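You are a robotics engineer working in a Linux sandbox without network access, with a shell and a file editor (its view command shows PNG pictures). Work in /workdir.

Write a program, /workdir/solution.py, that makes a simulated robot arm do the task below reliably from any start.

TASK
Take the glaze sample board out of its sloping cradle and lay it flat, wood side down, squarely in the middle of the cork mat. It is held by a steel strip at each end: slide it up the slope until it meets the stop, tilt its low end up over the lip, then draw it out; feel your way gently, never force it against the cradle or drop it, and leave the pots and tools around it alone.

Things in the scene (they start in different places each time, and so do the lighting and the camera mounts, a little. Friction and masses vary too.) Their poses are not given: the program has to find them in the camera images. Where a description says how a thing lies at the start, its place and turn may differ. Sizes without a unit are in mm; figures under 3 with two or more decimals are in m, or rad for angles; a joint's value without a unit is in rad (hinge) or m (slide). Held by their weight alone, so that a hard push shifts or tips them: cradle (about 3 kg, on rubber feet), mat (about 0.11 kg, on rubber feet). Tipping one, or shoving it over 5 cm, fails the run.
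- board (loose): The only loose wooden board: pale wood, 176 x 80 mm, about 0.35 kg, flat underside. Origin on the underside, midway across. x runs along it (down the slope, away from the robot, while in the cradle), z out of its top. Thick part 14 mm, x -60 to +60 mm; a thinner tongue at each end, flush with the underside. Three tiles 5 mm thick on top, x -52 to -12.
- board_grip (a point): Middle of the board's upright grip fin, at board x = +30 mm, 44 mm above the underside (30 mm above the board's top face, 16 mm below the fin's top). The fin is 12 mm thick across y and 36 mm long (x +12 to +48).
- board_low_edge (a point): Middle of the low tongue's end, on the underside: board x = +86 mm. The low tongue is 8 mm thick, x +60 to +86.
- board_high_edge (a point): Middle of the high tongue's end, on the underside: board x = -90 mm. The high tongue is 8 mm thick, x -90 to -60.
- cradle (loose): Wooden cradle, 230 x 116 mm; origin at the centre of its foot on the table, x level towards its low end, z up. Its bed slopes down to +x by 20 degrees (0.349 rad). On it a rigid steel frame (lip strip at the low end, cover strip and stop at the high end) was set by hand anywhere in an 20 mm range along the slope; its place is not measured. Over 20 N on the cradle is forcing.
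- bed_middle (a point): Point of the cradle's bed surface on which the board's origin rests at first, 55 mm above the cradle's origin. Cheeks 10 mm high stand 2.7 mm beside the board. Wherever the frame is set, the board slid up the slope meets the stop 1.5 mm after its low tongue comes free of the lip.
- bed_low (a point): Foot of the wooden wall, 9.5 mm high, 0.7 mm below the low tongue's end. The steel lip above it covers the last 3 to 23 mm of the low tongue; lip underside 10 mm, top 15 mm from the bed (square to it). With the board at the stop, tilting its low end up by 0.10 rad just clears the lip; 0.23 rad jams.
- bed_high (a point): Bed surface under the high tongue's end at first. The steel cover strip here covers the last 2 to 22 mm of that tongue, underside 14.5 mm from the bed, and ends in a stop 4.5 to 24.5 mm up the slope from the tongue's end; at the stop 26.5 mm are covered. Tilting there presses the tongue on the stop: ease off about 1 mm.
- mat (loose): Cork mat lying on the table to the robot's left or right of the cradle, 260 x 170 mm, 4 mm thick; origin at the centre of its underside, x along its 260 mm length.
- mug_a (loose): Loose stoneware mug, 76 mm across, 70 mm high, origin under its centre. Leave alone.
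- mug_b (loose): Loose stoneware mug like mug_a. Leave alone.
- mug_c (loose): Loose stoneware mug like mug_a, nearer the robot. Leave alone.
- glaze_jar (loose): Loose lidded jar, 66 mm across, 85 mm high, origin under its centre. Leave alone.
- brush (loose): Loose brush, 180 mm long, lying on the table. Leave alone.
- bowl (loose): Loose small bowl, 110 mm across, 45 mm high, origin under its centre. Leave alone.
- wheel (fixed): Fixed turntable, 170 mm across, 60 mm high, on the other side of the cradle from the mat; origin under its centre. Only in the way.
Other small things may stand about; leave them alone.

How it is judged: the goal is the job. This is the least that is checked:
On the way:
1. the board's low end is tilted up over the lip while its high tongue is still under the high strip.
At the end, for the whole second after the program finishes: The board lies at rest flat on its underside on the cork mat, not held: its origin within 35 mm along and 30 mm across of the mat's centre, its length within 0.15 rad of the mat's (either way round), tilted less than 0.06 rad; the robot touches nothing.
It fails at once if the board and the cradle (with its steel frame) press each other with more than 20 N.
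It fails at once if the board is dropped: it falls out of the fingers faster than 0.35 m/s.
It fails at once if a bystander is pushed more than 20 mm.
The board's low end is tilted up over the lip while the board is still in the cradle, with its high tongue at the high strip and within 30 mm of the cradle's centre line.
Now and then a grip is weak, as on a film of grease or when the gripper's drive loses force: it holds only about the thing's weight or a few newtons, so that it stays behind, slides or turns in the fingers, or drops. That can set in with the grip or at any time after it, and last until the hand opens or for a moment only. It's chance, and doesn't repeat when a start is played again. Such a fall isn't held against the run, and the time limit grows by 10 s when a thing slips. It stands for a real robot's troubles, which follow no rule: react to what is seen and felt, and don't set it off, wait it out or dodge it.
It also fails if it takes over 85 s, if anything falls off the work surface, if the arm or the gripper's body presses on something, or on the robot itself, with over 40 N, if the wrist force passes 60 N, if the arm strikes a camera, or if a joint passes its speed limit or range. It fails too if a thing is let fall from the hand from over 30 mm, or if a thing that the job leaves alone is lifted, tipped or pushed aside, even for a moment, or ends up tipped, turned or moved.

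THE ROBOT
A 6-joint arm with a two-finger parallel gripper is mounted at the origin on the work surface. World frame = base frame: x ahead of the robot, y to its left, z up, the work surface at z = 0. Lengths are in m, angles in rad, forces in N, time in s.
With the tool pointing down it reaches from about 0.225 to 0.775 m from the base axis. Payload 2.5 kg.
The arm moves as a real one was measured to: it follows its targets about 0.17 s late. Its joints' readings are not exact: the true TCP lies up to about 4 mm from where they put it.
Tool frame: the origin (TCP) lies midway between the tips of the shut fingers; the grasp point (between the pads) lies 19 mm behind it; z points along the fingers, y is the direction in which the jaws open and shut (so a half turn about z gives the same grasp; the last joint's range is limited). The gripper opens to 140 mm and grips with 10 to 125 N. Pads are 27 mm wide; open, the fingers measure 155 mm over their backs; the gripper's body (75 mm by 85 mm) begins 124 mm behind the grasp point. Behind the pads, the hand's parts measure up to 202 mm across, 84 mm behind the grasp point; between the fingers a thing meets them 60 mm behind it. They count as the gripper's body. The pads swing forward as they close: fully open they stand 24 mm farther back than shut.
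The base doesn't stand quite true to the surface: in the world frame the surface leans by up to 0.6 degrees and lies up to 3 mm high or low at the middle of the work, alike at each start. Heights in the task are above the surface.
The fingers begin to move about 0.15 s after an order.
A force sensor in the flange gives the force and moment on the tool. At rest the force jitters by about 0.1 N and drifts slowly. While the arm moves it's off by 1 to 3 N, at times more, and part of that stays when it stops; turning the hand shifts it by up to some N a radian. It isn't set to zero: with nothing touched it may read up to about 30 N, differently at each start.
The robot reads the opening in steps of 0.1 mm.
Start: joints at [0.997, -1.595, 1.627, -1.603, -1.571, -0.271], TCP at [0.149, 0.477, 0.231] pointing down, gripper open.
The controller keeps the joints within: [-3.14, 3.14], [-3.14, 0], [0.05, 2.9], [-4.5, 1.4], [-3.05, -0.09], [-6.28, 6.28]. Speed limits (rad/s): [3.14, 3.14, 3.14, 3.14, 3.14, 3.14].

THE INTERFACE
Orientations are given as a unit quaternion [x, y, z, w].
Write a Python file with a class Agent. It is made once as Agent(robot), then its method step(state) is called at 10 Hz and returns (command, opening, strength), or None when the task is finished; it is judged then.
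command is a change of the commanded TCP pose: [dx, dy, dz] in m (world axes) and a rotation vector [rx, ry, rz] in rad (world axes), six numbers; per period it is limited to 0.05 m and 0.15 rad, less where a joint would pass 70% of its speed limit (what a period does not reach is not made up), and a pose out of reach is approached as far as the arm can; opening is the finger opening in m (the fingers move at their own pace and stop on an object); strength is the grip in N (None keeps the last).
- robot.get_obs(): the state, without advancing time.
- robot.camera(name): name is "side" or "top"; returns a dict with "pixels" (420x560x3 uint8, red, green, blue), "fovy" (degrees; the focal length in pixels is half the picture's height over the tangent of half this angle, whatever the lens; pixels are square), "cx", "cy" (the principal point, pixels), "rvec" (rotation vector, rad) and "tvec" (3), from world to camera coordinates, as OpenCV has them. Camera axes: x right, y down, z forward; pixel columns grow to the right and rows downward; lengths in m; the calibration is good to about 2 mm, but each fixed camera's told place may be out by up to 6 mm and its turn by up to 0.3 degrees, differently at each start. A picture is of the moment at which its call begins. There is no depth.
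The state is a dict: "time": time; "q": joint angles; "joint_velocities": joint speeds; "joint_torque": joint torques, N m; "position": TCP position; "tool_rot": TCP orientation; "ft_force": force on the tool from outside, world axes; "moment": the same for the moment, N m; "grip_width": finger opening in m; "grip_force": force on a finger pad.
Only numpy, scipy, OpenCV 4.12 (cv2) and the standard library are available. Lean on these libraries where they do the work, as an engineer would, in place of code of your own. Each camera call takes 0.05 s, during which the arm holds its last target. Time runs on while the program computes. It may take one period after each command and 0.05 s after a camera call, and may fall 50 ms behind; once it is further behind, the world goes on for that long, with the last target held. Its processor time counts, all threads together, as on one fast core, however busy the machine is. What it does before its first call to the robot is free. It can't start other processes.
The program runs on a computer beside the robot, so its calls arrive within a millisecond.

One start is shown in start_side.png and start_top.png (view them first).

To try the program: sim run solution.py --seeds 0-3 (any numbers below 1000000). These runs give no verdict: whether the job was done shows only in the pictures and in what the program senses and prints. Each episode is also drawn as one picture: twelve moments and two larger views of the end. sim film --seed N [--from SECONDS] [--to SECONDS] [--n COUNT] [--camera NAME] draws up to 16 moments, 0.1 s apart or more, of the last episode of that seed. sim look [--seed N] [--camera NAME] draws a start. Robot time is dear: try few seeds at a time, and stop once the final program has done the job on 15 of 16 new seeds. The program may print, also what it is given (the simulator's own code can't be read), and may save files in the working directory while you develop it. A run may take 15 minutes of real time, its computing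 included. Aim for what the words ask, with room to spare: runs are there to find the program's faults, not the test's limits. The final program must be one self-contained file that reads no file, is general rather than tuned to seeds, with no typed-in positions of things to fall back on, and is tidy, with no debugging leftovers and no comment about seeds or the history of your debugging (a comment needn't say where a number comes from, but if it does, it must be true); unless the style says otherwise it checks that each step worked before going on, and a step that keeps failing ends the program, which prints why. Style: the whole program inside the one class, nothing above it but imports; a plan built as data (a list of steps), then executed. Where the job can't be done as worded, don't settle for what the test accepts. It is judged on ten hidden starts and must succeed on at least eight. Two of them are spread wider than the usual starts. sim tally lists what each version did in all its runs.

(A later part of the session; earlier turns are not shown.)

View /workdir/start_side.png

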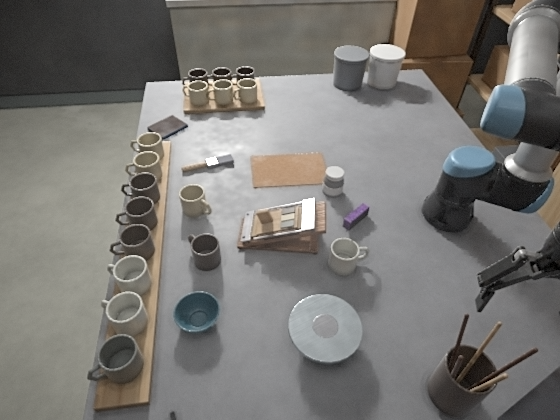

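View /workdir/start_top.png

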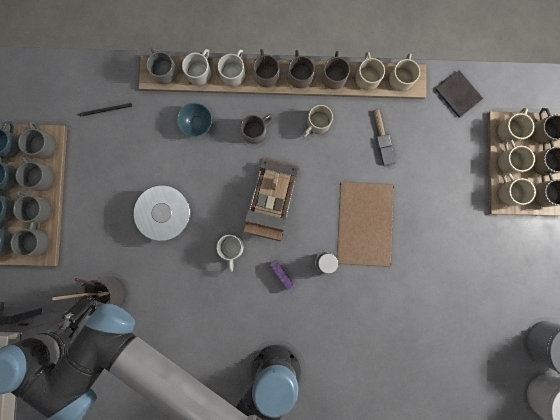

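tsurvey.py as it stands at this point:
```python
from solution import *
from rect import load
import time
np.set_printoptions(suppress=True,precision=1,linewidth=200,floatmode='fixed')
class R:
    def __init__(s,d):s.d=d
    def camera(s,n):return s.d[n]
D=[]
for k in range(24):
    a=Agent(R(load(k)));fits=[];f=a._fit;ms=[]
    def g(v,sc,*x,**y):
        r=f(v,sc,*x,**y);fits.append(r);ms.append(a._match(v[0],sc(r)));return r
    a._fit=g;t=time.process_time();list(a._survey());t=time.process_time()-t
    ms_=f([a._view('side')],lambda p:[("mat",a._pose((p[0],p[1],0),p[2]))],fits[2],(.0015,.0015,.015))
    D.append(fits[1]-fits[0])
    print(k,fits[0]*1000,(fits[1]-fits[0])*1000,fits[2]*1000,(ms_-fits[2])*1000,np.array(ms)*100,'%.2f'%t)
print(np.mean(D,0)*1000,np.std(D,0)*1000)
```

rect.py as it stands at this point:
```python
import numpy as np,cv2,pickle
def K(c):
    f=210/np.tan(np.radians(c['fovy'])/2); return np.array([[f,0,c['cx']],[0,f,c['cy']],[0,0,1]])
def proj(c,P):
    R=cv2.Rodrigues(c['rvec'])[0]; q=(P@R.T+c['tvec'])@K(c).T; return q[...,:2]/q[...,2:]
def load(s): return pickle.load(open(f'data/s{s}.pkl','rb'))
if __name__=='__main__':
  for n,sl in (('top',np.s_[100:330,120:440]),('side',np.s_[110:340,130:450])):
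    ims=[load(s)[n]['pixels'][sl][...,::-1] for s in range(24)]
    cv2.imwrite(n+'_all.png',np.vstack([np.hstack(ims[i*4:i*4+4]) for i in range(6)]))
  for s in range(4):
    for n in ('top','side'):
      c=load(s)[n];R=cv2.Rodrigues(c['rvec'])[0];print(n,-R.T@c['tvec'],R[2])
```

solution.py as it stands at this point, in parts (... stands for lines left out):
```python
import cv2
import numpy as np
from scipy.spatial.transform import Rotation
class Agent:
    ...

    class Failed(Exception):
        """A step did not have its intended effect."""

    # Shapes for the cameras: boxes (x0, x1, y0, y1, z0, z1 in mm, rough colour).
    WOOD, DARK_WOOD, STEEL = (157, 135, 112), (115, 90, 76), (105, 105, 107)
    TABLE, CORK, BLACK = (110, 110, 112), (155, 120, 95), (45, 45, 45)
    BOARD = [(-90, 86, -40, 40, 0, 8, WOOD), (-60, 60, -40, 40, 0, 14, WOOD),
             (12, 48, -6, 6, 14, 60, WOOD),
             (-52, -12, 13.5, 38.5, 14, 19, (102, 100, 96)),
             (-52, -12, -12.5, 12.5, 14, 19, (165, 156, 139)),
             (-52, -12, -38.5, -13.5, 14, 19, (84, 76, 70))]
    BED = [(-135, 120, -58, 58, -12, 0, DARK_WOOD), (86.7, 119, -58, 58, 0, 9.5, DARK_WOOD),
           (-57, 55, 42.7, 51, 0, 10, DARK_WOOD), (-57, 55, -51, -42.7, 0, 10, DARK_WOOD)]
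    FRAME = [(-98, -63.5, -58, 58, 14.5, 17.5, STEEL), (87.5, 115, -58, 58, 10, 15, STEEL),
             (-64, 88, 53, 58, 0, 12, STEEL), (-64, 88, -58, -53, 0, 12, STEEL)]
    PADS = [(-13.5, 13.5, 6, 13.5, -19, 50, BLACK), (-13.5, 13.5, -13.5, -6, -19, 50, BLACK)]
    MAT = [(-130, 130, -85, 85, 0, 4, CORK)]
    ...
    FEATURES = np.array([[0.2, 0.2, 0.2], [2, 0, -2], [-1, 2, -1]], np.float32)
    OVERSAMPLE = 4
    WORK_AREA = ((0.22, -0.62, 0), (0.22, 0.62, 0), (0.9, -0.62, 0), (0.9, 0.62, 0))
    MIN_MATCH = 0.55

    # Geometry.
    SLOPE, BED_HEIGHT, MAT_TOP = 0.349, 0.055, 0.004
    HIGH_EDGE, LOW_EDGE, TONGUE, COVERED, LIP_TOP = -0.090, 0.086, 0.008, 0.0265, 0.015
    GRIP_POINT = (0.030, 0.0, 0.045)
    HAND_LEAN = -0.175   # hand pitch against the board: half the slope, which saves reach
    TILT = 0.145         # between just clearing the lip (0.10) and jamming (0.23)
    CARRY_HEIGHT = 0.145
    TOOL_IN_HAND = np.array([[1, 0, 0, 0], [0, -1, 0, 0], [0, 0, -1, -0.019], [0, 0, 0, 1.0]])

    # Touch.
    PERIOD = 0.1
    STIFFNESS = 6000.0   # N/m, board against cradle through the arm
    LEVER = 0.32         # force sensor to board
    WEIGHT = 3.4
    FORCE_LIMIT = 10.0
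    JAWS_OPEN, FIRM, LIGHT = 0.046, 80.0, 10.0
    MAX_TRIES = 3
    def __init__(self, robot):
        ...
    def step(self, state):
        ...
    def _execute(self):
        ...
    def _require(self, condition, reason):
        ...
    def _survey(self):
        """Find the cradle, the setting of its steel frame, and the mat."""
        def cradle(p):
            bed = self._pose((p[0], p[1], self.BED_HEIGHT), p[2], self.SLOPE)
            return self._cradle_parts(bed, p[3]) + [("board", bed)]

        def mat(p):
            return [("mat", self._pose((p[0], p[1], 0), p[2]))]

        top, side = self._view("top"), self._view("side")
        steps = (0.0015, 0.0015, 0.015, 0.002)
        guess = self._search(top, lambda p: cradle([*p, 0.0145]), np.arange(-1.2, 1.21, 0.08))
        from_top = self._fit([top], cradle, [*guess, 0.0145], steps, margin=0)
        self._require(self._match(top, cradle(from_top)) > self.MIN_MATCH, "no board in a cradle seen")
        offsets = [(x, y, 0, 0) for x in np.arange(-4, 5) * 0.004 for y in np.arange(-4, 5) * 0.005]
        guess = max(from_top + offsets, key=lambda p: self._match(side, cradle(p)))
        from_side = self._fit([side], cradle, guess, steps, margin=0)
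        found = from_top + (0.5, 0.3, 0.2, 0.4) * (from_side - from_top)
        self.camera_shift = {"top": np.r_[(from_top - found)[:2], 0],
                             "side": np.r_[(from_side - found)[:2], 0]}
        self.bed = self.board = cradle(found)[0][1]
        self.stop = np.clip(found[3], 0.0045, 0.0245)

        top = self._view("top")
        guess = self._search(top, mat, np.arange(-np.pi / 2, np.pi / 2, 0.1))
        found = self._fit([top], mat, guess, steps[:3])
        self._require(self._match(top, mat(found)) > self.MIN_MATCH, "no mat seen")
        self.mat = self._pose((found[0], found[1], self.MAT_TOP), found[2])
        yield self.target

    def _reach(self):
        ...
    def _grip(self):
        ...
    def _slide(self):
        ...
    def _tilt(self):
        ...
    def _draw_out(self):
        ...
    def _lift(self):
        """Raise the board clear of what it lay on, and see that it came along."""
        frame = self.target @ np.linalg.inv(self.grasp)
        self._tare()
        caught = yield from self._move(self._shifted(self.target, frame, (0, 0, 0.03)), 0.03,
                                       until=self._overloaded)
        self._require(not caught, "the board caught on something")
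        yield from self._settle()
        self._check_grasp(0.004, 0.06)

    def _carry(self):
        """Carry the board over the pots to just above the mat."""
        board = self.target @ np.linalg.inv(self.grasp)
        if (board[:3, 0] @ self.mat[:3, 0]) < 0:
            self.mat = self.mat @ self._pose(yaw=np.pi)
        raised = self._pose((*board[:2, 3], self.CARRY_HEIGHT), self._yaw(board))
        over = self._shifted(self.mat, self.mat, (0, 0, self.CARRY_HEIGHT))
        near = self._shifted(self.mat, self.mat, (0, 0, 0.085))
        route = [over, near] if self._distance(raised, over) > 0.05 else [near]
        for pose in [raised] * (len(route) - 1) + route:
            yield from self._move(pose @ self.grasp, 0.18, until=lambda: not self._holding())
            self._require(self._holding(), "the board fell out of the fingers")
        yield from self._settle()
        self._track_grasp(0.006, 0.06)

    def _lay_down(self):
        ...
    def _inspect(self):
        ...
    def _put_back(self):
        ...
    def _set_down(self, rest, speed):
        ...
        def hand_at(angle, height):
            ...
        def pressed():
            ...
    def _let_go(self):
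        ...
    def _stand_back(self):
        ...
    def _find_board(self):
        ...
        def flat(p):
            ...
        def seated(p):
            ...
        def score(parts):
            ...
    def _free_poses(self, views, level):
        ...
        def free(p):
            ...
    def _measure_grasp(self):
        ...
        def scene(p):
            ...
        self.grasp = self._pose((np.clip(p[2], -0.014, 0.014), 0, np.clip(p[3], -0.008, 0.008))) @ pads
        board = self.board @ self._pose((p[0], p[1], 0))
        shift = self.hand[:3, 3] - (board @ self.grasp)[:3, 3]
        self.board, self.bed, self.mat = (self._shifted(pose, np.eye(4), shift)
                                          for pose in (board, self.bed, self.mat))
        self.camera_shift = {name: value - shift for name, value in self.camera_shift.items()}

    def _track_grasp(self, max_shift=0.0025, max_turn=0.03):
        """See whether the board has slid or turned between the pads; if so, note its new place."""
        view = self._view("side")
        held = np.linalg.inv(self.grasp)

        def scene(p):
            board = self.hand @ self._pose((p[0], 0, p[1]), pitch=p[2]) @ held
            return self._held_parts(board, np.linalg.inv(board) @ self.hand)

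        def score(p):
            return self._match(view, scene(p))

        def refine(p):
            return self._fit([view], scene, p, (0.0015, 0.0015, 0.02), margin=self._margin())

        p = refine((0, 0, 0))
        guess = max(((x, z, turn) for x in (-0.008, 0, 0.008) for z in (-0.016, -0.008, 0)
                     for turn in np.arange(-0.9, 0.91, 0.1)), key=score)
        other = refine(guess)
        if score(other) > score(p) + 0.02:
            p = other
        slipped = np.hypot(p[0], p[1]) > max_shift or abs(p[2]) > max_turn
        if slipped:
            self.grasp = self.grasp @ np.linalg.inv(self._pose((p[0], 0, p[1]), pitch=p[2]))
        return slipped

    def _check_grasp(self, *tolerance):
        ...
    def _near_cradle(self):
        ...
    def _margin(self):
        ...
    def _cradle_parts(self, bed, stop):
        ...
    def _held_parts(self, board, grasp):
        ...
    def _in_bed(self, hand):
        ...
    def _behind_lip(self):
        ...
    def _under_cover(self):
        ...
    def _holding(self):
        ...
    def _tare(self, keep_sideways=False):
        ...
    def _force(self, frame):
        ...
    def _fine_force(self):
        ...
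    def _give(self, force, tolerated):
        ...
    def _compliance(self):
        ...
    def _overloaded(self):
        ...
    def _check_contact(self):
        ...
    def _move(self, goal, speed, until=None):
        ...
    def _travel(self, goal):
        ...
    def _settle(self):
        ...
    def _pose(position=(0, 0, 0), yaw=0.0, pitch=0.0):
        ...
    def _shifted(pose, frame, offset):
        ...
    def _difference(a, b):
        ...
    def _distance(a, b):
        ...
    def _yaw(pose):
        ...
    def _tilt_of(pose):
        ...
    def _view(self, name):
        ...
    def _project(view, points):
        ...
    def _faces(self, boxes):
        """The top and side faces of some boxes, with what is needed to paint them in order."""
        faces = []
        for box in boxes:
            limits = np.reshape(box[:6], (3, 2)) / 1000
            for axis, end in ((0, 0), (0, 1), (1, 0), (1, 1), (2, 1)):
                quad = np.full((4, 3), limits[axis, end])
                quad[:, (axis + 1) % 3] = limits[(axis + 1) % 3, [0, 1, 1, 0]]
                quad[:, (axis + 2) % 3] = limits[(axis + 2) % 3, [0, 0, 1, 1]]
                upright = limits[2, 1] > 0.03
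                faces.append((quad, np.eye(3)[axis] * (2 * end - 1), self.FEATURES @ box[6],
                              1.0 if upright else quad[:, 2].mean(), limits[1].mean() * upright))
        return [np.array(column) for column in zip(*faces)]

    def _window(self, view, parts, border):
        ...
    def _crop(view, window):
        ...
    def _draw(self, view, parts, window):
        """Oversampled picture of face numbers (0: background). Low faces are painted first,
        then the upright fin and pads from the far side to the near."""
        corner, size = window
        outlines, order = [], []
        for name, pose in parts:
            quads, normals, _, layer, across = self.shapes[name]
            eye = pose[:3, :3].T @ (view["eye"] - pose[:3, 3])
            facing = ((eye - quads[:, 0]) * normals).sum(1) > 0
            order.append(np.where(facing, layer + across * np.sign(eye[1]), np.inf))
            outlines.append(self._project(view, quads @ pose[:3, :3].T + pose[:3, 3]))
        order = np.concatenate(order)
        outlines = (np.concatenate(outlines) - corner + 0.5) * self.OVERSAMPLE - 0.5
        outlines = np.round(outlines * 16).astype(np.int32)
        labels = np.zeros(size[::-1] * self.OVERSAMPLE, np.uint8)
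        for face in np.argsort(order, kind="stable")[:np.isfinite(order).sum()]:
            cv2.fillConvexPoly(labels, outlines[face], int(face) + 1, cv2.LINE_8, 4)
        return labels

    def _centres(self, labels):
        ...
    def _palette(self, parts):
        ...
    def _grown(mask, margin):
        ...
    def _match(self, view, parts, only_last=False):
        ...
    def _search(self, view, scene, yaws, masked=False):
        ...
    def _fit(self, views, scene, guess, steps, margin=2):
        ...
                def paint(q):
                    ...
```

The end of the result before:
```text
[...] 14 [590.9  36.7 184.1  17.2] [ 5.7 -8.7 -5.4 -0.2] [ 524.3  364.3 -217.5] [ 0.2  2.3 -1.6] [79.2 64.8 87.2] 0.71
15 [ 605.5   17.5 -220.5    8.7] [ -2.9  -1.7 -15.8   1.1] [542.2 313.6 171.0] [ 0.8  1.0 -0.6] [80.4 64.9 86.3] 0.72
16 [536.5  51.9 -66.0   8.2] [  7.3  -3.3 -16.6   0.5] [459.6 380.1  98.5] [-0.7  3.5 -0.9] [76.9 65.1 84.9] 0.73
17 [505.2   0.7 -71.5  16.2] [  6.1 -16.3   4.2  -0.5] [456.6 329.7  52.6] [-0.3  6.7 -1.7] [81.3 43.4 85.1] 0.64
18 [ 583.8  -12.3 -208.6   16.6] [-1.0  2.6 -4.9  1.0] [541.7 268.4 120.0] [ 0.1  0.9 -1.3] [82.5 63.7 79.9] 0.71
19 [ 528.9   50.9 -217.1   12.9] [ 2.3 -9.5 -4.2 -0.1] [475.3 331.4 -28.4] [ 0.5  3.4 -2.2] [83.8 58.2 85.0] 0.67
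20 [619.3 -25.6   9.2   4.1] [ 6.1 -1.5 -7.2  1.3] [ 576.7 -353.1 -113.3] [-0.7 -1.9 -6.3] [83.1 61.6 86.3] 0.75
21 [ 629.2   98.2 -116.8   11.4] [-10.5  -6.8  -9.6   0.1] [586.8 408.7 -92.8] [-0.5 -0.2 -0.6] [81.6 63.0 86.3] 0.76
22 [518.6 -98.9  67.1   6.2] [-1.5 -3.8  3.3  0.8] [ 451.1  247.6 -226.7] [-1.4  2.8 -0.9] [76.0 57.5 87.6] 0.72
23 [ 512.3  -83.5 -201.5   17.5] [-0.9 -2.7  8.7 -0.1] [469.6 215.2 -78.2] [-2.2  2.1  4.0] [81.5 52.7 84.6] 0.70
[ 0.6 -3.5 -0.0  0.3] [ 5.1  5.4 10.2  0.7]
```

```bash
cd /workdir; sed -i 's/key=lambda p: self._match(side, cradle(p)))/key=lambda p: self._match(side, cradle(p), only_last=True))/' solution.py; OMP_NUM_THREADS=1 python3 tsurvey.py | cut -c1-62
cat > ttrack.py <<'E'
from solution import *
import pickle,time
np.set_printoptions(suppress=True,precision=1,linewidth=200,floatmode='fixed')
log,pics,bed=pickle.load(open('exp.pkl','rb'))
class R:
    def camera(s,n):return s.d[n]
r=R();Agent.HAND_LEAN=0;Agent.GRIP_POINT=(.03,0,.044);a=Agent(r)
def at(i):
    r.d=pics[i][2];a.hand=a.target=pics[i][1]@np.linalg.inv(a.TOOL_IN_HAND)
at(0);list(a._survey())
f=a._fit;ims=[]
def g(v,sc,*x,**y):
    p=f(v,sc,*x,**y);print('   fit',np.array(x[0])*1000,p*1000,'%.2f %.2f'%(a._match(v[0],sc(p)),a._match(v[0],sc(p),True)))
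    c=a._project(v[0],a.hand[:3,3]).astype(int);w=(c-(35,35),np.array([100,70]));a.OVERSAMPLE=6
    lab=a._draw(v[0],sc(p),w);a.OVERSAMPLE=4
    im=cv2.resize(r.d['side']['pixels'][w[0][1]:w[0][1]+70,w[0][0]:w[0][0]+100],None,fx=6,fy=6,interpolation=cv2.INTER_CUBIC)
    im[(lab!=np.roll(lab,1,0))|(lab!=np.roll(lab,1,1))]=(0,255,0);g.im=im
    return p
a._fit=g
at(3);t=time.time();a._measure_grasp();print(time.time()-t);ims.append(g.im)
for i in range(4,10):
    at(i);t=time.time();G=a.grasp;print(pics[i][0],a._track_grasp(),time.time()-t);a.grasp=G;ims.append(g.im)
ims=ims[:3]+ims[4:]
cv2.imwrite('z.png',np.vstack([np.hstack(ims[i:i+2]) for i in (0,2,4)])[...,::-1])
E
OMP_NUM_THREADS=1 python3 ttrack.py
```

View /workdir/z.png

```text
0 [636.3  -7.2 202.0   8.9] [-5.5 -1.1 10.1  1.3] [592.0 336.1
1 [587.1 -28.4 220.2  14.9] [  3.2 -12.9  -3.2  -2.3] [543.9 2
2 [ 570.5  -29.8 -209.7   17.5] [ 1.8  4.8  2.0 -0.1] [ 535.8 
3 [589.1 -56.3  33.4  17.1] [-1.1 -3.1  3.2  0.1] [ 563.3 -345
4 [ 607.2 -109.1 -216.5   21.5] [ 6.2  0.2 23.0  0.3] [563.9 2
5 [ 559.3   26.6 -133.9   16.7] [ 1.7 -1.9 -0.4  1.0] [ 498.6 
6 [ 613.4 -116.9  -62.7    8.7] [ -0.1   1.4 -10.5  -0.5] [ 53
7 [ 545.6   40.0 -137.1   19.4] [ 2.0 -0.8  3.3 -0.3] [ 511.8 
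8 [507.5  -8.2 132.4  15.7] [-3.5 -9.9  8.5  0.6] [ 448.5 -385
9 [ 633.9   34.5 -154.2   19.4] [-4.7  6.5  4.4  0.4] [ 577.3 
10 [ 525.7    3.7 -184.3   18.8] [-0.5  2.9  9.4  0.4] [448.5 
11 [ 545.3 -107.6 -240.5   14.1] [11.8 -7.2  6.6  0.4] [555.9 
12 [ 565.8   58.1 -158.8   21.9] [ 0.7 -5.7 -4.2  1.0] [561.6 
13 [ 616.1   97.6 -112.7    6.4] [ -8.9  -6.7 -17.3   0.6] [56
14 [590.9  36.7 184.1  17.2] [ 5.7 -8.7 -5.4 -0.2] [ 524.3  36
15 [ 605.5   17.5 -220.5    8.7] [ -2.9  -1.7 -15.8   1.1] [54
16 [536.5  51.9 -66.0   8.2] [  7.3  -3.3 -16.6   0.5] [459.6 
17 [505.2   0.7 -71.5  16.2] [  6.1 -18.2  -0.6  -0.3] [456.6 
18 [ 583.8  -12.3 -208.6   16.6] [-1.0  2.6 -4.9  1.0] [541.7 
19 [ 528.9   50.9 -217.1   12.9] [ 2.4 -9.6 -4.4 -0.1] [475.3 
20 [619.3 -25.6   9.2   4.1] [ 6.0 -1.5 -7.0  1.3] [ 576.7 -35
21 [ 629.2   98.2 -116.8   11.4] [-10.5  -6.8  -9.6   0.1] [58
22 [518.6 -98.9  67.1   6.2] [-1.7 -3.9  3.2  0.5] [ 451.0  24
23 [ 512.3  -83.5 -201.5   17.5] [-0.9 -2.7  8.7 -0.1] [469.6 
[ 0.6 -3.6 -0.7  0.3] [5.1 5.6 9.4 0.7]
   fit [ 0.0  0.0 12.0  0.0] [-0.2  1.1 10.3  5.0] 0.62 0.66
0.10811805725097656
   fit [0 0 0] [ -1.3   1.8 -19.3] 0.61 0.65
   fit [ 0.0  0.0 -0.0] [ -1.3   1.8 -19.3] 0.61 0.65
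slide False 0.2135474681854248
   fit [0 0 0] [-0.5  0.9 15.8] 0.56 0.53
   fit [ 0.0  0.0 -0.0] [-0.5  0.9 15.8] 0.56 0.53
tilt False 0.23568367958068848
   fit [0 0 0] [ 1.4 -0.6 16.7] 0.56 0.59
   fit [ 0.0  0.0 -0.0] [ 1.4 -0.6 16.7] 0.56 0.59
draw False 0.19486045837402344
   fit [0 0 0] [-1.9  3.1  4.6] 0.58 0.43
   fit [ 0.0  0.0 -0.0] [-1.9  3.1  4.6] 0.58 0.43
lift True 0.15924930572509766
   fit [0 0 0] [-1.3  5.1  3.6] 0.52 0.37
   fit [ 0.0  0.0 -0.0] [-1.3  5.1  3.6] 0.52 0.37
level True 0.1572732925415039
   fit [0 0 0] [-1.9  1.6  0.3] 0.61 0.54
   fit [ 0.0  0.0 -0.0] [-1.9  1.6  0.3] 0.61 0.54
carry True 0.10348677635192871
```

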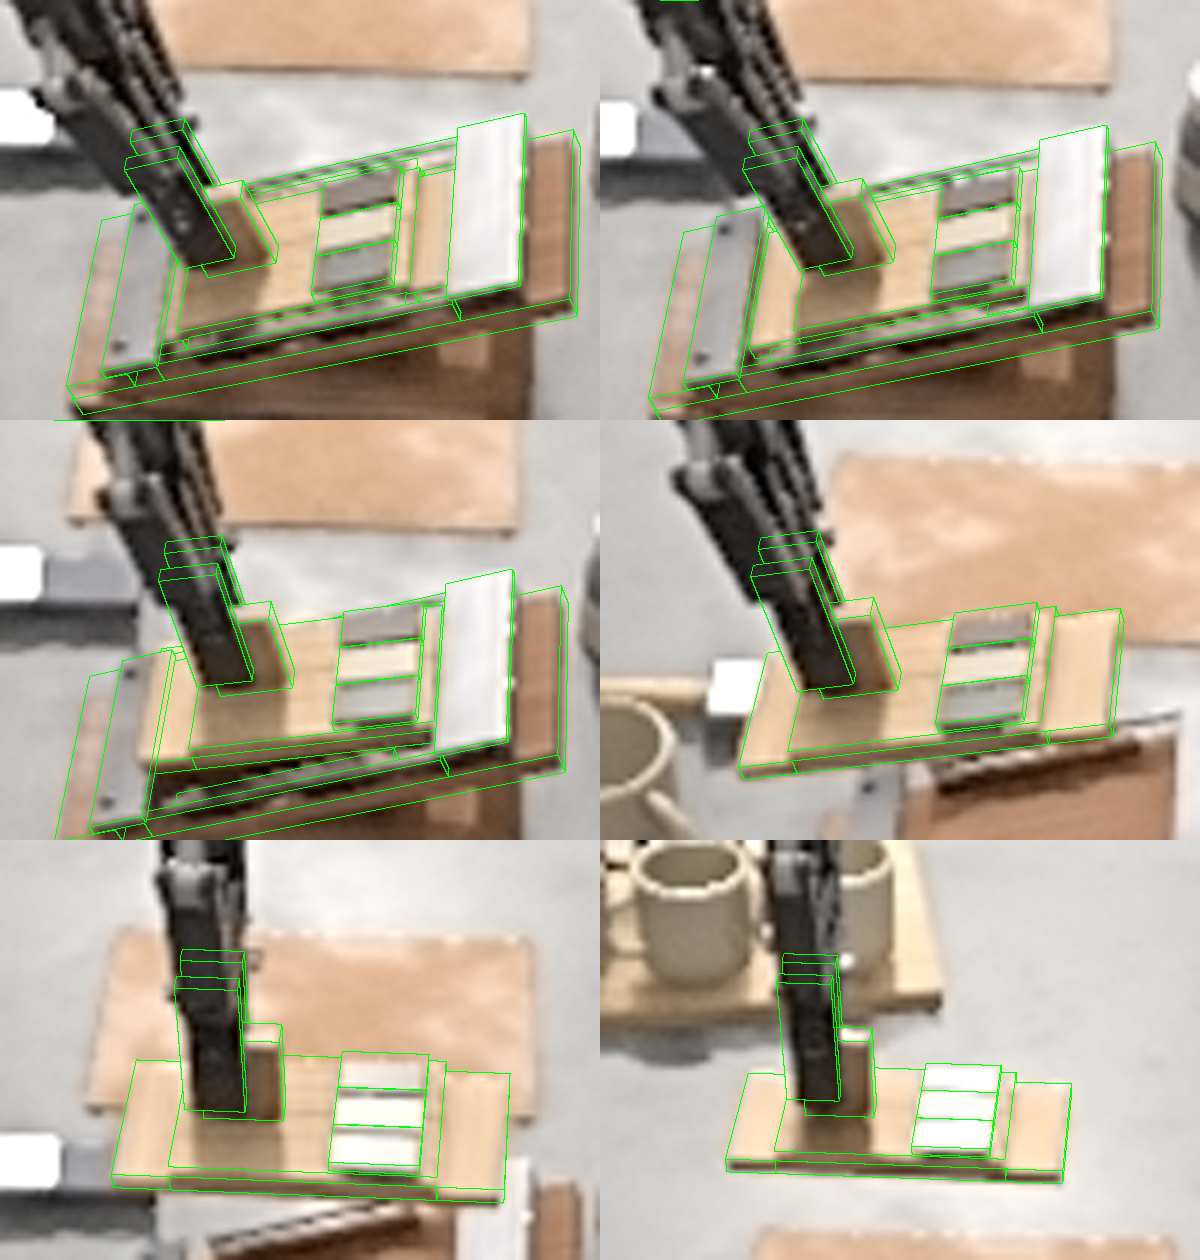

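```bash
cd /workdir; python3 - <<'E'
s=open('solution.py').read()
s=s.replace("""    BOARD = [(-90, 86, -40, 40, 0, 8, WOOD), (-60, 60, -40, 40, 0, 14, WOOD),
             (12, 48, -6, 6, 14, 60, WOOD),""","""    BOARD = [(-90, -60, -40, 40, 0, 8, WOOD), (60, 86, -40, 40, 0, 8, WOOD),
             (-60, 60, -40, 40, 0, 14, WOOD), (12, 48, -6, 6, 14, 60, WOOD),""")
s=s.replace("""                upright = limits[2, 1] > 0.03
                faces.append((quad, np.eye(3)[axis] * (2 * end - 1), self.FEATURES @ box[6],
                              1.0 if upright else quad[:, 2].mean(), limits[1].mean() * upright))
""","""                layer = 2.0 if box[5] > 30 else quad[:, 2].mean() + (box[4] >= 14)
                faces.append((quad, np.eye(3)[axis] * (2 * end - 1), self.FEATURES @ box[6],
                              layer, (*limits[:2].mean(1), 0, 1)))
""")
s=s.replace("""            quads, normals, _, layer, across = self.shapes[name]
""","""            quads, normals, _, layer, feet = self.shapes[name]
""")
s=s.replace("""            order.append(np.where(facing, layer + across * np.sign(eye[1]), np.inf))
""","""            above_bed = feet @ (np.linalg.inv(parts[0][1]) @ pose)[2] if parts[0][0] == "bed" else 0
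            rank = layer + np.where(layer == 2, feet[:, 1] * np.sign(eye[1]), above_bed)
            order.append(np.where(facing, rank, np.inf))
""")
s=s.replace("max_shift=0.0025, max_turn=0.03","max_shift=0.0035, max_turn=0.04").replace("_check_grasp(0.004, 0.06)","_check_grasp(0.006, 0.07)").replace("_track_grasp(0.006, 0.06)","_track_grasp(0.008, 0.07)").replace("TILT = 0.145 ","TILT = 0.15  ")
open('solution.py','w').write(s)
E
OMP_NUM_THREADS=1 python3 ttrack.py;OMP_NUM_THREADS=1 python3 tsurvey.py | cut -c1-58 | tail -9
cat > t17.py <<'E'
from solution import *
from rect import load
class R:
    def __init__(s,d):s.d=d
    def camera(s,n):return s.d[n]
ims=[]
for k in (17,1,8,19):
    r=R(load(k));a=Agent(r);f=a._fit;o=[]
    def g(v,sc,*x,**y):
        p=f(v,sc,*x,**y);o.append((v,sc,p,x[0]));return p
    a._fit=g;list(a._survey());v,sc,p,x=o[1];print(x-o[0][2],p-o[0][2])
    c=a._project(v[0],a.bed[:3,3]).astype(int);w=(c-(55,35),np.array([110,70]));a.OVERSAMPLE=6
    lab=a._draw(v[0],sc(p),w)
    im=cv2.resize(r.d['side']['pixels'][w[0][1]:w[0][1]+70,w[0][0]:w[0][0]+110],None,fx=6,fy=6,interpolation=cv2.INTER_CUBIC);i0=im.copy()
    im[(lab!=np.roll(lab,1,0))|(lab!=np.roll(lab,1,1))]=(0,255,0);ims.append(np.hstack([i0,im]))
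cv2.imwrite('z.png',np.vstack(ims)[...,::-1])
E
python3 t17.py
```

View /workdir/z.png

```text
   fit [ 0.0  0.0 12.0  0.0] [ 0.5 -0.6 10.3  4.2] 0.62 0.66
0.11844587326049805
   fit [0 0 0] [-0.7 -0.6 -9.7] 0.61 0.64
   fit [ 0.0  0.0 -0.0] [-0.7 -0.6 -9.7] 0.61 0.64
slide False 0.2095649242401123
   fit [0 0 0] [ -0.8  -0.9 -12.0] 0.59 0.61
   fit [ 0.0  0.0 -0.0] [ -0.8  -0.9 -12.0] 0.59 0.61
tilt False 0.20697617530822754
   fit [0 0 0] [ 0.7 -1.5 -4.3] 0.62 0.64
   fit [ 0.0  0.0 -0.0] [ 0.7 -1.5 -4.3] 0.62 0.64
draw False 0.19452786445617676
   fit [0 0 0] [-0.7 -0.7 15.2] 0.59 0.44
   fit [ 0.0  0.0 -0.0] [-0.7 -0.7 15.2] 0.59 0.44
lift False 0.10983610153198242
   fit [0 0 0] [-0.9  0.7  9.2] 0.53 0.38
   fit [ 0.0  0.0 -0.0] [-0.9  0.7  9.2] 0.53 0.38
level False 0.10116839408874512
   fit [0 0 0] [-2.0  0.5  1.3] 0.61 0.54
   fit [ 0.0  0.0 -0.0] [-2.0  0.5  1.3] 0.61 0.54
carry False 0.09244847297668457
16 [536.4  51.9 -66.4   8.4] [  7.2  -3.1 -16.8   0.3] [45
17 [505.3   0.8 -71.7  16.1] [  5.9 -16.3   4.1  -0.5] [45
18 [ 583.9  -12.4 -206.3   16.5] [-0.5  2.8 -4.1  1.1] [54
19 [ 528.8   50.9 -217.3   13.0] [ 2.3 -9.2 -4.9 -0.2] [47
20 [619.1 -25.6   6.1   4.3] [ 6.1 -1.3 -4.3  1.6] [ 576.7
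21 [ 628.9   98.2 -116.8   11.5] [-10.3  -6.1  -7.3  -0.1]
22 [518.3 -98.9  67.3   6.5] [-1.7 -3.8  3.9 -0.0] [ 451.0
23 [ 512.3  -83.5 -201.7   17.2] [-0.5 -2.5 10.3  0.1] [46
[ 0.6 -3.2  0.9  0.1] [ 5.1  5.4 10.2  0.8]
[ 0.004 -0.02   0.     0.   ] [ 0.00585587 -0.01627528  0.0040648  -0.00050151]
[ 0.004 -0.015  0.     0.   ] [ 0.00302941 -0.01208747 -0.00123388 -0.00269966]
[-0.004 -0.01   0.     0.   ] [-0.00364831 -0.00945844  0.00762305  0.00071006]
[ 0.004 -0.01   0.     0.   ] [ 0.00234867 -0.00922595 -0.00492355 -0.00016739]
```

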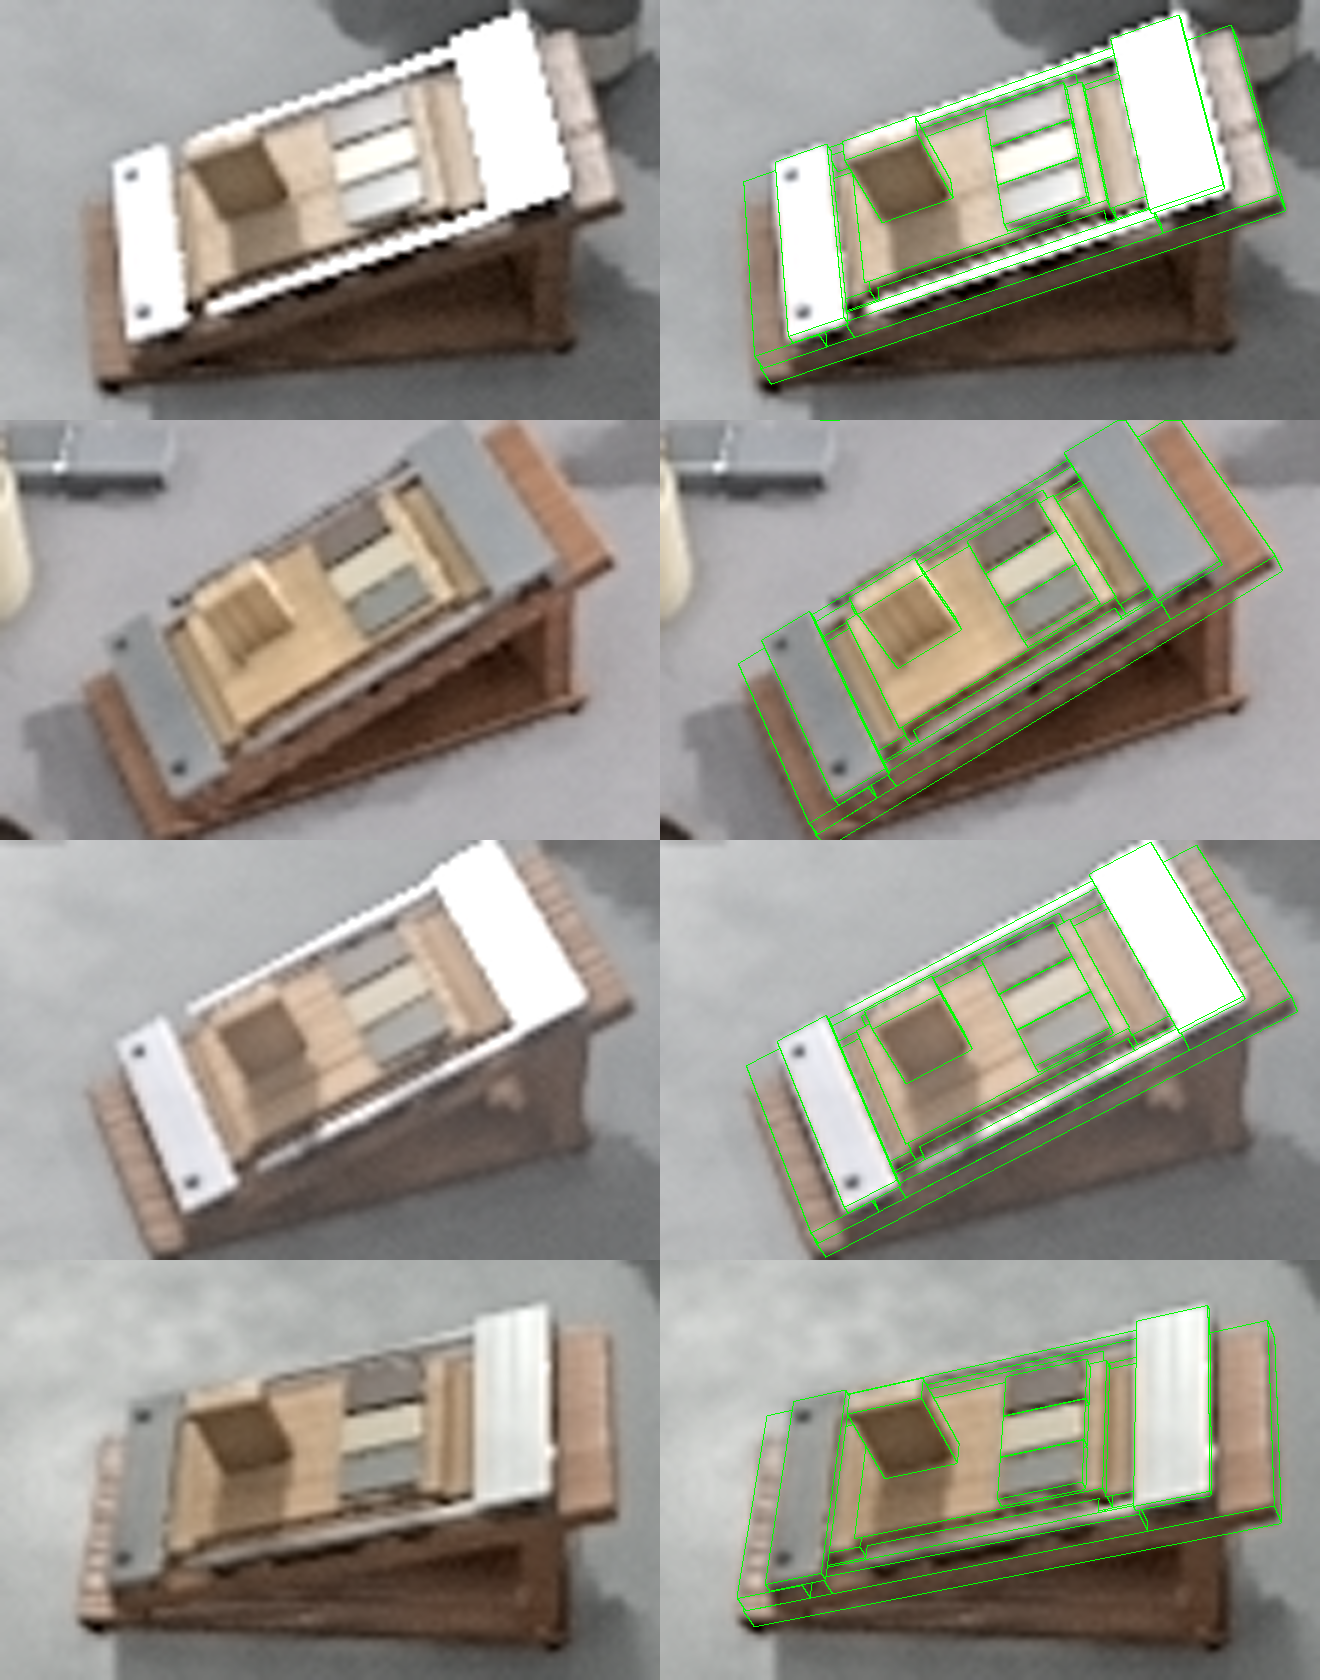

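```bash
cd /workdir; mkdir -p logs; cat > wrap.txt <<'E'

import pickle, sys
Base = Agent
class Agent(Base):
    FAULT = None
    def __init__(s, robot):
        super().__init__(robot); s.log=[]; s.tag=''; s.shots=[]; s.t0=0; s.weak=None
        def tagged(n, f):
            def g():
                s.tag=n; s.t0=s.state['time']; yield from f()
            return g
        s.plan=[(n,tagged(n,f),[tagged(x.__name__,x) for x in r],z) for n,f,r,z in s.plan]
        cam=robot.camera
        class R:
            def camera(_,n):
                c=cam(n); s.shots.append((s.state['time'],s.tag,n,c,s.hand)); return c
        s.robot=R()
    def _fit(s,v,sc,g,st,**k):
        p=super()._fit(v,sc,g,st,**k)
        print('  %.1f %s fit'%(s.state['time'],s.tag),np.round(p*1000,1).tolist(),'m %.2f %.2f'%(s._match(v[0],sc(p)),s._match(v[0],sc(p),True))); return p
    def step(s,st):
        r=super().step(st)
        s.log.append(dict(st,tag=s.tag,target=s.target,hand=s.hand,bed=s.bed,mat=s.mat,board=s.board,grasp=s.grasp,zero=s.zero,open=s.opening,strength=s.strength))
        if r is None or len(s.log)%50==0:
            pickle.dump((s.log,s.shots),open('logs/%s.pkl'%s.key(),'wb'))
        if r is None:
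            print('log',s.key(),'final error mm/mrad',np.round((np.linalg.inv(s.mat)@s.board)[[0,1,2,1],[3,3,3,0]]*1000,1),'stop %.1f'%(s.stop*1000))
            return r
        if s.FAULT:
            tag,delay,dur,w=s.FAULT
            if s.weak is None and s.tag==tag and st['time']>s.t0+delay: s.weak=st['time']+dur; print('  FAULT at',st['time'])
            if s.weak and st['time']<s.weak:
                if r[1]>0.0125: s.weak=-1
                else: r=(r[0],max(w,r[1]),r[2])
        return r
    def key(s): return '%d'%abs(s.log[0]['ft_force'][0]*1000)
E
cat > dev.sh <<'E'
#!/bin/bash
# dev.sh seeds [fault]
cat solution.py wrap.txt | sed "s/FAULT = None/FAULT = ${2:-None}/" > dev.py
sim run dev.py --seeds $1
E
cat > show.py <<'E'
import pickle,numpy as np,sys
np.set_printoptions(suppress=True,precision=1,linewidth=200,floatmode='fixed')
log,_=pickle.load(open('logs/%s.pkl'%sys.argv[1],'rb'));t0,t1,k=float(sys.argv[2]),float(sys.argv[3]),int(sys.argv[4])
for l in log[::k]:
    if not t0<=l['time']<=t1 or l['zero'] is None:continue
    fr=l['mat'] if np.linalg.norm(l['hand'][:2,3]-l['mat'][:2,3])<.12 else l['bed'];R=fr[:3,:3]
    b=np.linalg.inv(fr)@l['target']@np.linalg.inv(l['grasp']);m=R.T@(l['moment']-l['zero'][1])/.32
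    print('%.1f'%l['time'],l['tag'],b[:3,3]*1000,'%.3f'%b[2,0],'F',R.T@(l['ft_force']-l['zero'][0]),'M',np.array([-m[1],m[0]]),'%.1f %.1f %.0f'%(l['open']*1000,l['grip_width']*1000,l['grip_force']))
E
chmod +x dev.sh; time ./dev.sh 0-3
```

```text
seed 0: ran (64.46 s, 6.51 s of it while the program computed)
  peaks (forces smoothed over 0.04 s; joint_speed as a share of its limit): {'wrist_N': 11.87, 'joint_speed': 0.28}
  printed:
      0.0 survey fit [636.3, -7.1, 204.3, 9.5] m 0.81 0.75
      0.0 survey fit [630.6, -8.0, 213.8, 10.3] m 0.60 0.66
      0.0 survey fit [591.8, 336.1, 194.0] m 0.85 0.85
      12.7 grip fit [0.3, -0.1, 3.9, -9.5] m 0.61 0.68
      17.9 slide fit [-0.7, -0.7, 11.2] m 0.61 0.67
      17.9 slide fit [-0.7, -0.7, 11.2] m 0.61 0.67
      21.6 tilt fit [0.2, -3.0, 8.3] m 0.57 0.60
      21.6 tilt fit [0.2, -3.0, 8.3] m 0.57 0.60
      25.2 draw out fit [0.7, -1.9, -7.7] m 0.60 0.65
      25.2 draw out fit [0.7, -1.9, -7.7] m 0.60 0.65
      27.1 lift fit [0.5, 0.2, -20.3] m 0.65 0.70
      27.1 lift fit [0.5, 0.2, -20.3] m 0.65 0.70
      31.1 carry fit [3.7, 0.4, -7.6] m 0.66 0.56
      31.1 carry fit [3.7, 0.3, -6.6] m 0.66 0.56
      42.1 inspect fit [-1.1, 6.8, 39.1] m 0.71 0.43
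      42.1 inspect fit [599.0, -6.8, 202.8] m 0.57 0.57
      42.1 inspect fit [1.1, -3.8, -8.7, -116.8, -194.8, 46.5] m 0.54 0.54
    42.1 s: 'inspect' failed: no upright board seen
    55.7 s: 'grip' failed: the fin is not between the pads
      60.7 _find_board fit [-1.2, 5.2, 18.1] m 0.71 0.39
      60.7 _find_board fit [598.8, -6.9, 196.6] m 0.57 0.57
      60.7 _find_board fit [0.5, -3.4, -8.0, -133.4, -180.0, 40.8] m 0.55 0.55
    Giving up, cannot recover: no upright board seen
    log 3235 final error mm/mrad [ -25.1 -345.2   50.9   11.5] stop 10.0
seed 1: ran (63.18 s, 6.13 s of it while the program computed)
  peaks (forces smoothed over 0.04 s; joint_speed as a share of its limit): {'wrist_N': 9.57, 'joint_speed': 0.24}
  printed:
      0.0 survey fit [587.2, -28.4, 219.7, 15.3] m 0.78 0.74
      0.0 survey fit [590.2, -40.5, 218.5, 12.6] m 0.71 0.77
      0.0 survey fit [543.9, 222.4, 22.6] m 0.80 0.80
      12.7 grip fit [0.6, 0.3, -1.3, 5.0] m 0.70 0.74
      17.9 slide fit [-0.0, -0.1, -9.4] m 0.70 0.74
      17.9 slide fit [-0.0, -0.1, -9.4] m 0.70 0.74
      21.7 tilt fit [-0.7, -2.4, 16.8] m 0.70 0.74
      21.7 tilt fit [-0.7, -2.4, 16.8] m 0.70 0.74
      25.2 draw out fit [-0.1, -2.1, 9.3] m 0.73 0.74
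      25.2 draw out fit [-0.1, -2.1, 9.3] m 0.73 0.74
      27.0 lift fit [-0.7, -1.8, 16.6] m 0.73 0.78
      27.0 lift fit [-0.7, -1.8, 16.6] m 0.73 0.78
      30.5 carry fit [-1.1, -3.4, 23.5] m 0.64 0.50
      30.5 carry fit [-1.1, -3.4, 23.5] m 0.64 0.50
      41.1 inspect fit [-4.7, -0.2, -45.6] m 0.69 0.50
      41.1 inspect fit [540.2, 219.2, 21.2] m 0.39 0.39
      41.1 inspect fit [-2.4, -3.2, 10.1, -63.7, -67.7, -6.3] m 0.37 0.37
    41.1 s: 'inspect' failed: no upright board seen
    54.5 s: 'grip' failed: the fin is not between the pads
      59.5 _find_board fit [-5.0, 0.0, -36.9] m 0.69 0.50
      59.5 _find_board fit [540.4, 219.2, 22.1] m 0.40 0.40
      59.5 _find_board fit [-2.6, -3.6, 10.6, -85.0, -79.3, -9.5] m 0.39 0.39
    Giving up, cannot recover: no upright board seen
    log 674 final error mm/mrad [  39.5 -255.    50.8  183.8] stop 12.7
seed 2: ran (63.29 s, 6.04 s of it while the program computed)
  peaks (forces smoothed over 0.04 s; joint_speed as a share of its limit): {'wrist_N': 12.13, 'joint_speed': 0.26}
  printed:
      0.0 survey fit [570.5, -29.8, -209.8, 17.4] m 0.83 0.76
      0.0 survey fit [572.4, -24.6, -206.0, 17.2] m 0.60 0.67
      0.0 survey fit [535.9, -320.1, -174.4] m 0.87 0.87
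      12.7 grip fit [0.7, -0.4, 8.6, 5.3] m 0.62 0.65
      19.3 slide fit [-0.7, -0.4, -6.0] m 0.61 0.65
      19.3 slide fit [-0.7, -0.4, -6.0] m 0.61 0.65
      22.9 tilt fit [-0.8, -1.2, -10.5] m 0.58 0.60
      22.9 tilt fit [-0.8, -1.2, -10.5] m 0.58 0.60
      26.5 draw out fit [0.1, -1.6, -1.4] m 0.62 0.62
      26.5 draw out fit [0.1, -1.6, -1.4] m 0.62 0.62
      28.3 lift fit [-0.9, -0.1, -7.8] m 0.67 0.70
      28.3 lift fit [-0.9, -0.1, -7.8] m 0.67 0.70
      32.0 carry fit [-1.8, -5.5, 24.3] m 0.53 0.36
      32.0 carry fit [-2.0, -7.6, 33.8] m 0.53 0.34
      42.1 inspect fit [-7.0, 6.1, 18.7] m 0.73 0.43
      42.1 inspect fit [515.7, -13.3, -164.3] m 0.48 0.48
      42.1 inspect fit [3.0, -0.3, -7.6, -35.1, -238.5, -2.8] m 0.47 0.47
    42.1 s: 'inspect' failed: no upright board seen
    54.6 s: 'grip' failed: the fin is not between the pads
      59.5 _find_board fit [-6.9, 6.1, 20.4] m 0.73 0.42
      59.5 _find_board fit [515.8, -13.2, -162.8] m 0.48 0.48
      59.5 _find_board fit [-2.0, 0.9, -2.6, -34.5, -31.9, -26.2] m 0.46 0.46
    Giving up, cannot recover: no upright board seen
    log 247 final error mm/mrad [-15.  293.2  50.8 -32.6] stop 17.9
seed 3: ran (63.1 s, 5.75 s of it while the program computed)
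  peaks (forces smoothed over 0.04 s; joint_speed as a share of its limit): {'wrist_N': 11.53, 'joint_speed': 0.28}
  printed:
      0.0 survey fit [589.2, -56.4, 34.3, 17.1] m 0.79 0.73
      0.0 survey fit [588.0, -58.7, 37.6, 17.0] m 0.60 0.69
      0.0 survey fit [563.2, -345.3, 10.5] m 0.85 0.85
      12.8 grip fit [0.7, -0.8, 3.1, -7.4] m 0.60 0.69
      19.3 slide fit [-1.0, 0.8, -22.3] m 0.60 0.68
      19.3 slide fit [-1.0, 0.8, -22.3] m 0.60 0.68
      22.9 tilt fit [-0.0, -1.0, -17.2] m 0.57 0.62
      22.9 tilt fit [-0.0, -1.0, -17.2] m 0.57 0.62
      26.5 draw out fit [1.0, -0.7, -16.7] m 0.61 0.65
      26.5 draw out fit [1.0, -0.7, -16.7] m 0.61 0.65
      28.3 lift fit [0.4, 0.5, -23.4] m 0.63 0.67
      28.3 lift fit [0.4, 0.5, -23.4] m 0.63 0.67
      32.0 carry fit [-1.4, -0.1, -10.9] m 0.49 0.36
      32.0 carry fit [-5.9, -18.8, 37.0] m 0.47 0.25
      42.1 inspect fit [-6.7, 7.8, 26.4] m 0.69 0.38
      42.1 inspect fit [541.9, -45.2, 31.7] m 0.51 0.51
      42.1 inspect fit [-0.8, -3.8, -5.3, -108.5, -187.3, 34.8] m 0.46 0.46
    42.1 s: 'inspect' failed: no upright board seen
    54.5 s: 'grip' failed: the fin is not between the pads
      59.4 _find_board fit [-7.0, 7.0, 23.0] m 0.68 0.35
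      59.4 _find_board fit [541.8, -45.0, 32.3] m 0.51 0.51
      59.4 _find_board fit [-0.8, -4.0, -5.3, -112.1, -186.0, 33.6] m 0.47 0.47
    Giving up, cannot recover: no upright board seen
    log 2784 final error mm/mrad [ 29.1 287.3  50.8  23. ] stop 17.3
seed 0 drawn, picture: /workdir/pics/film_31_0.png
seed 1 drawn, picture: /workdir/pics/film_31_1.png
seed 2 drawn, picture: /workdir/pics/film_31_2.png
seed 3 drawn, picture: /workdir/pics/film_31_3.png
4 run

real	1m9.147s
user	0m0.020s
sys	0m0.029s
```

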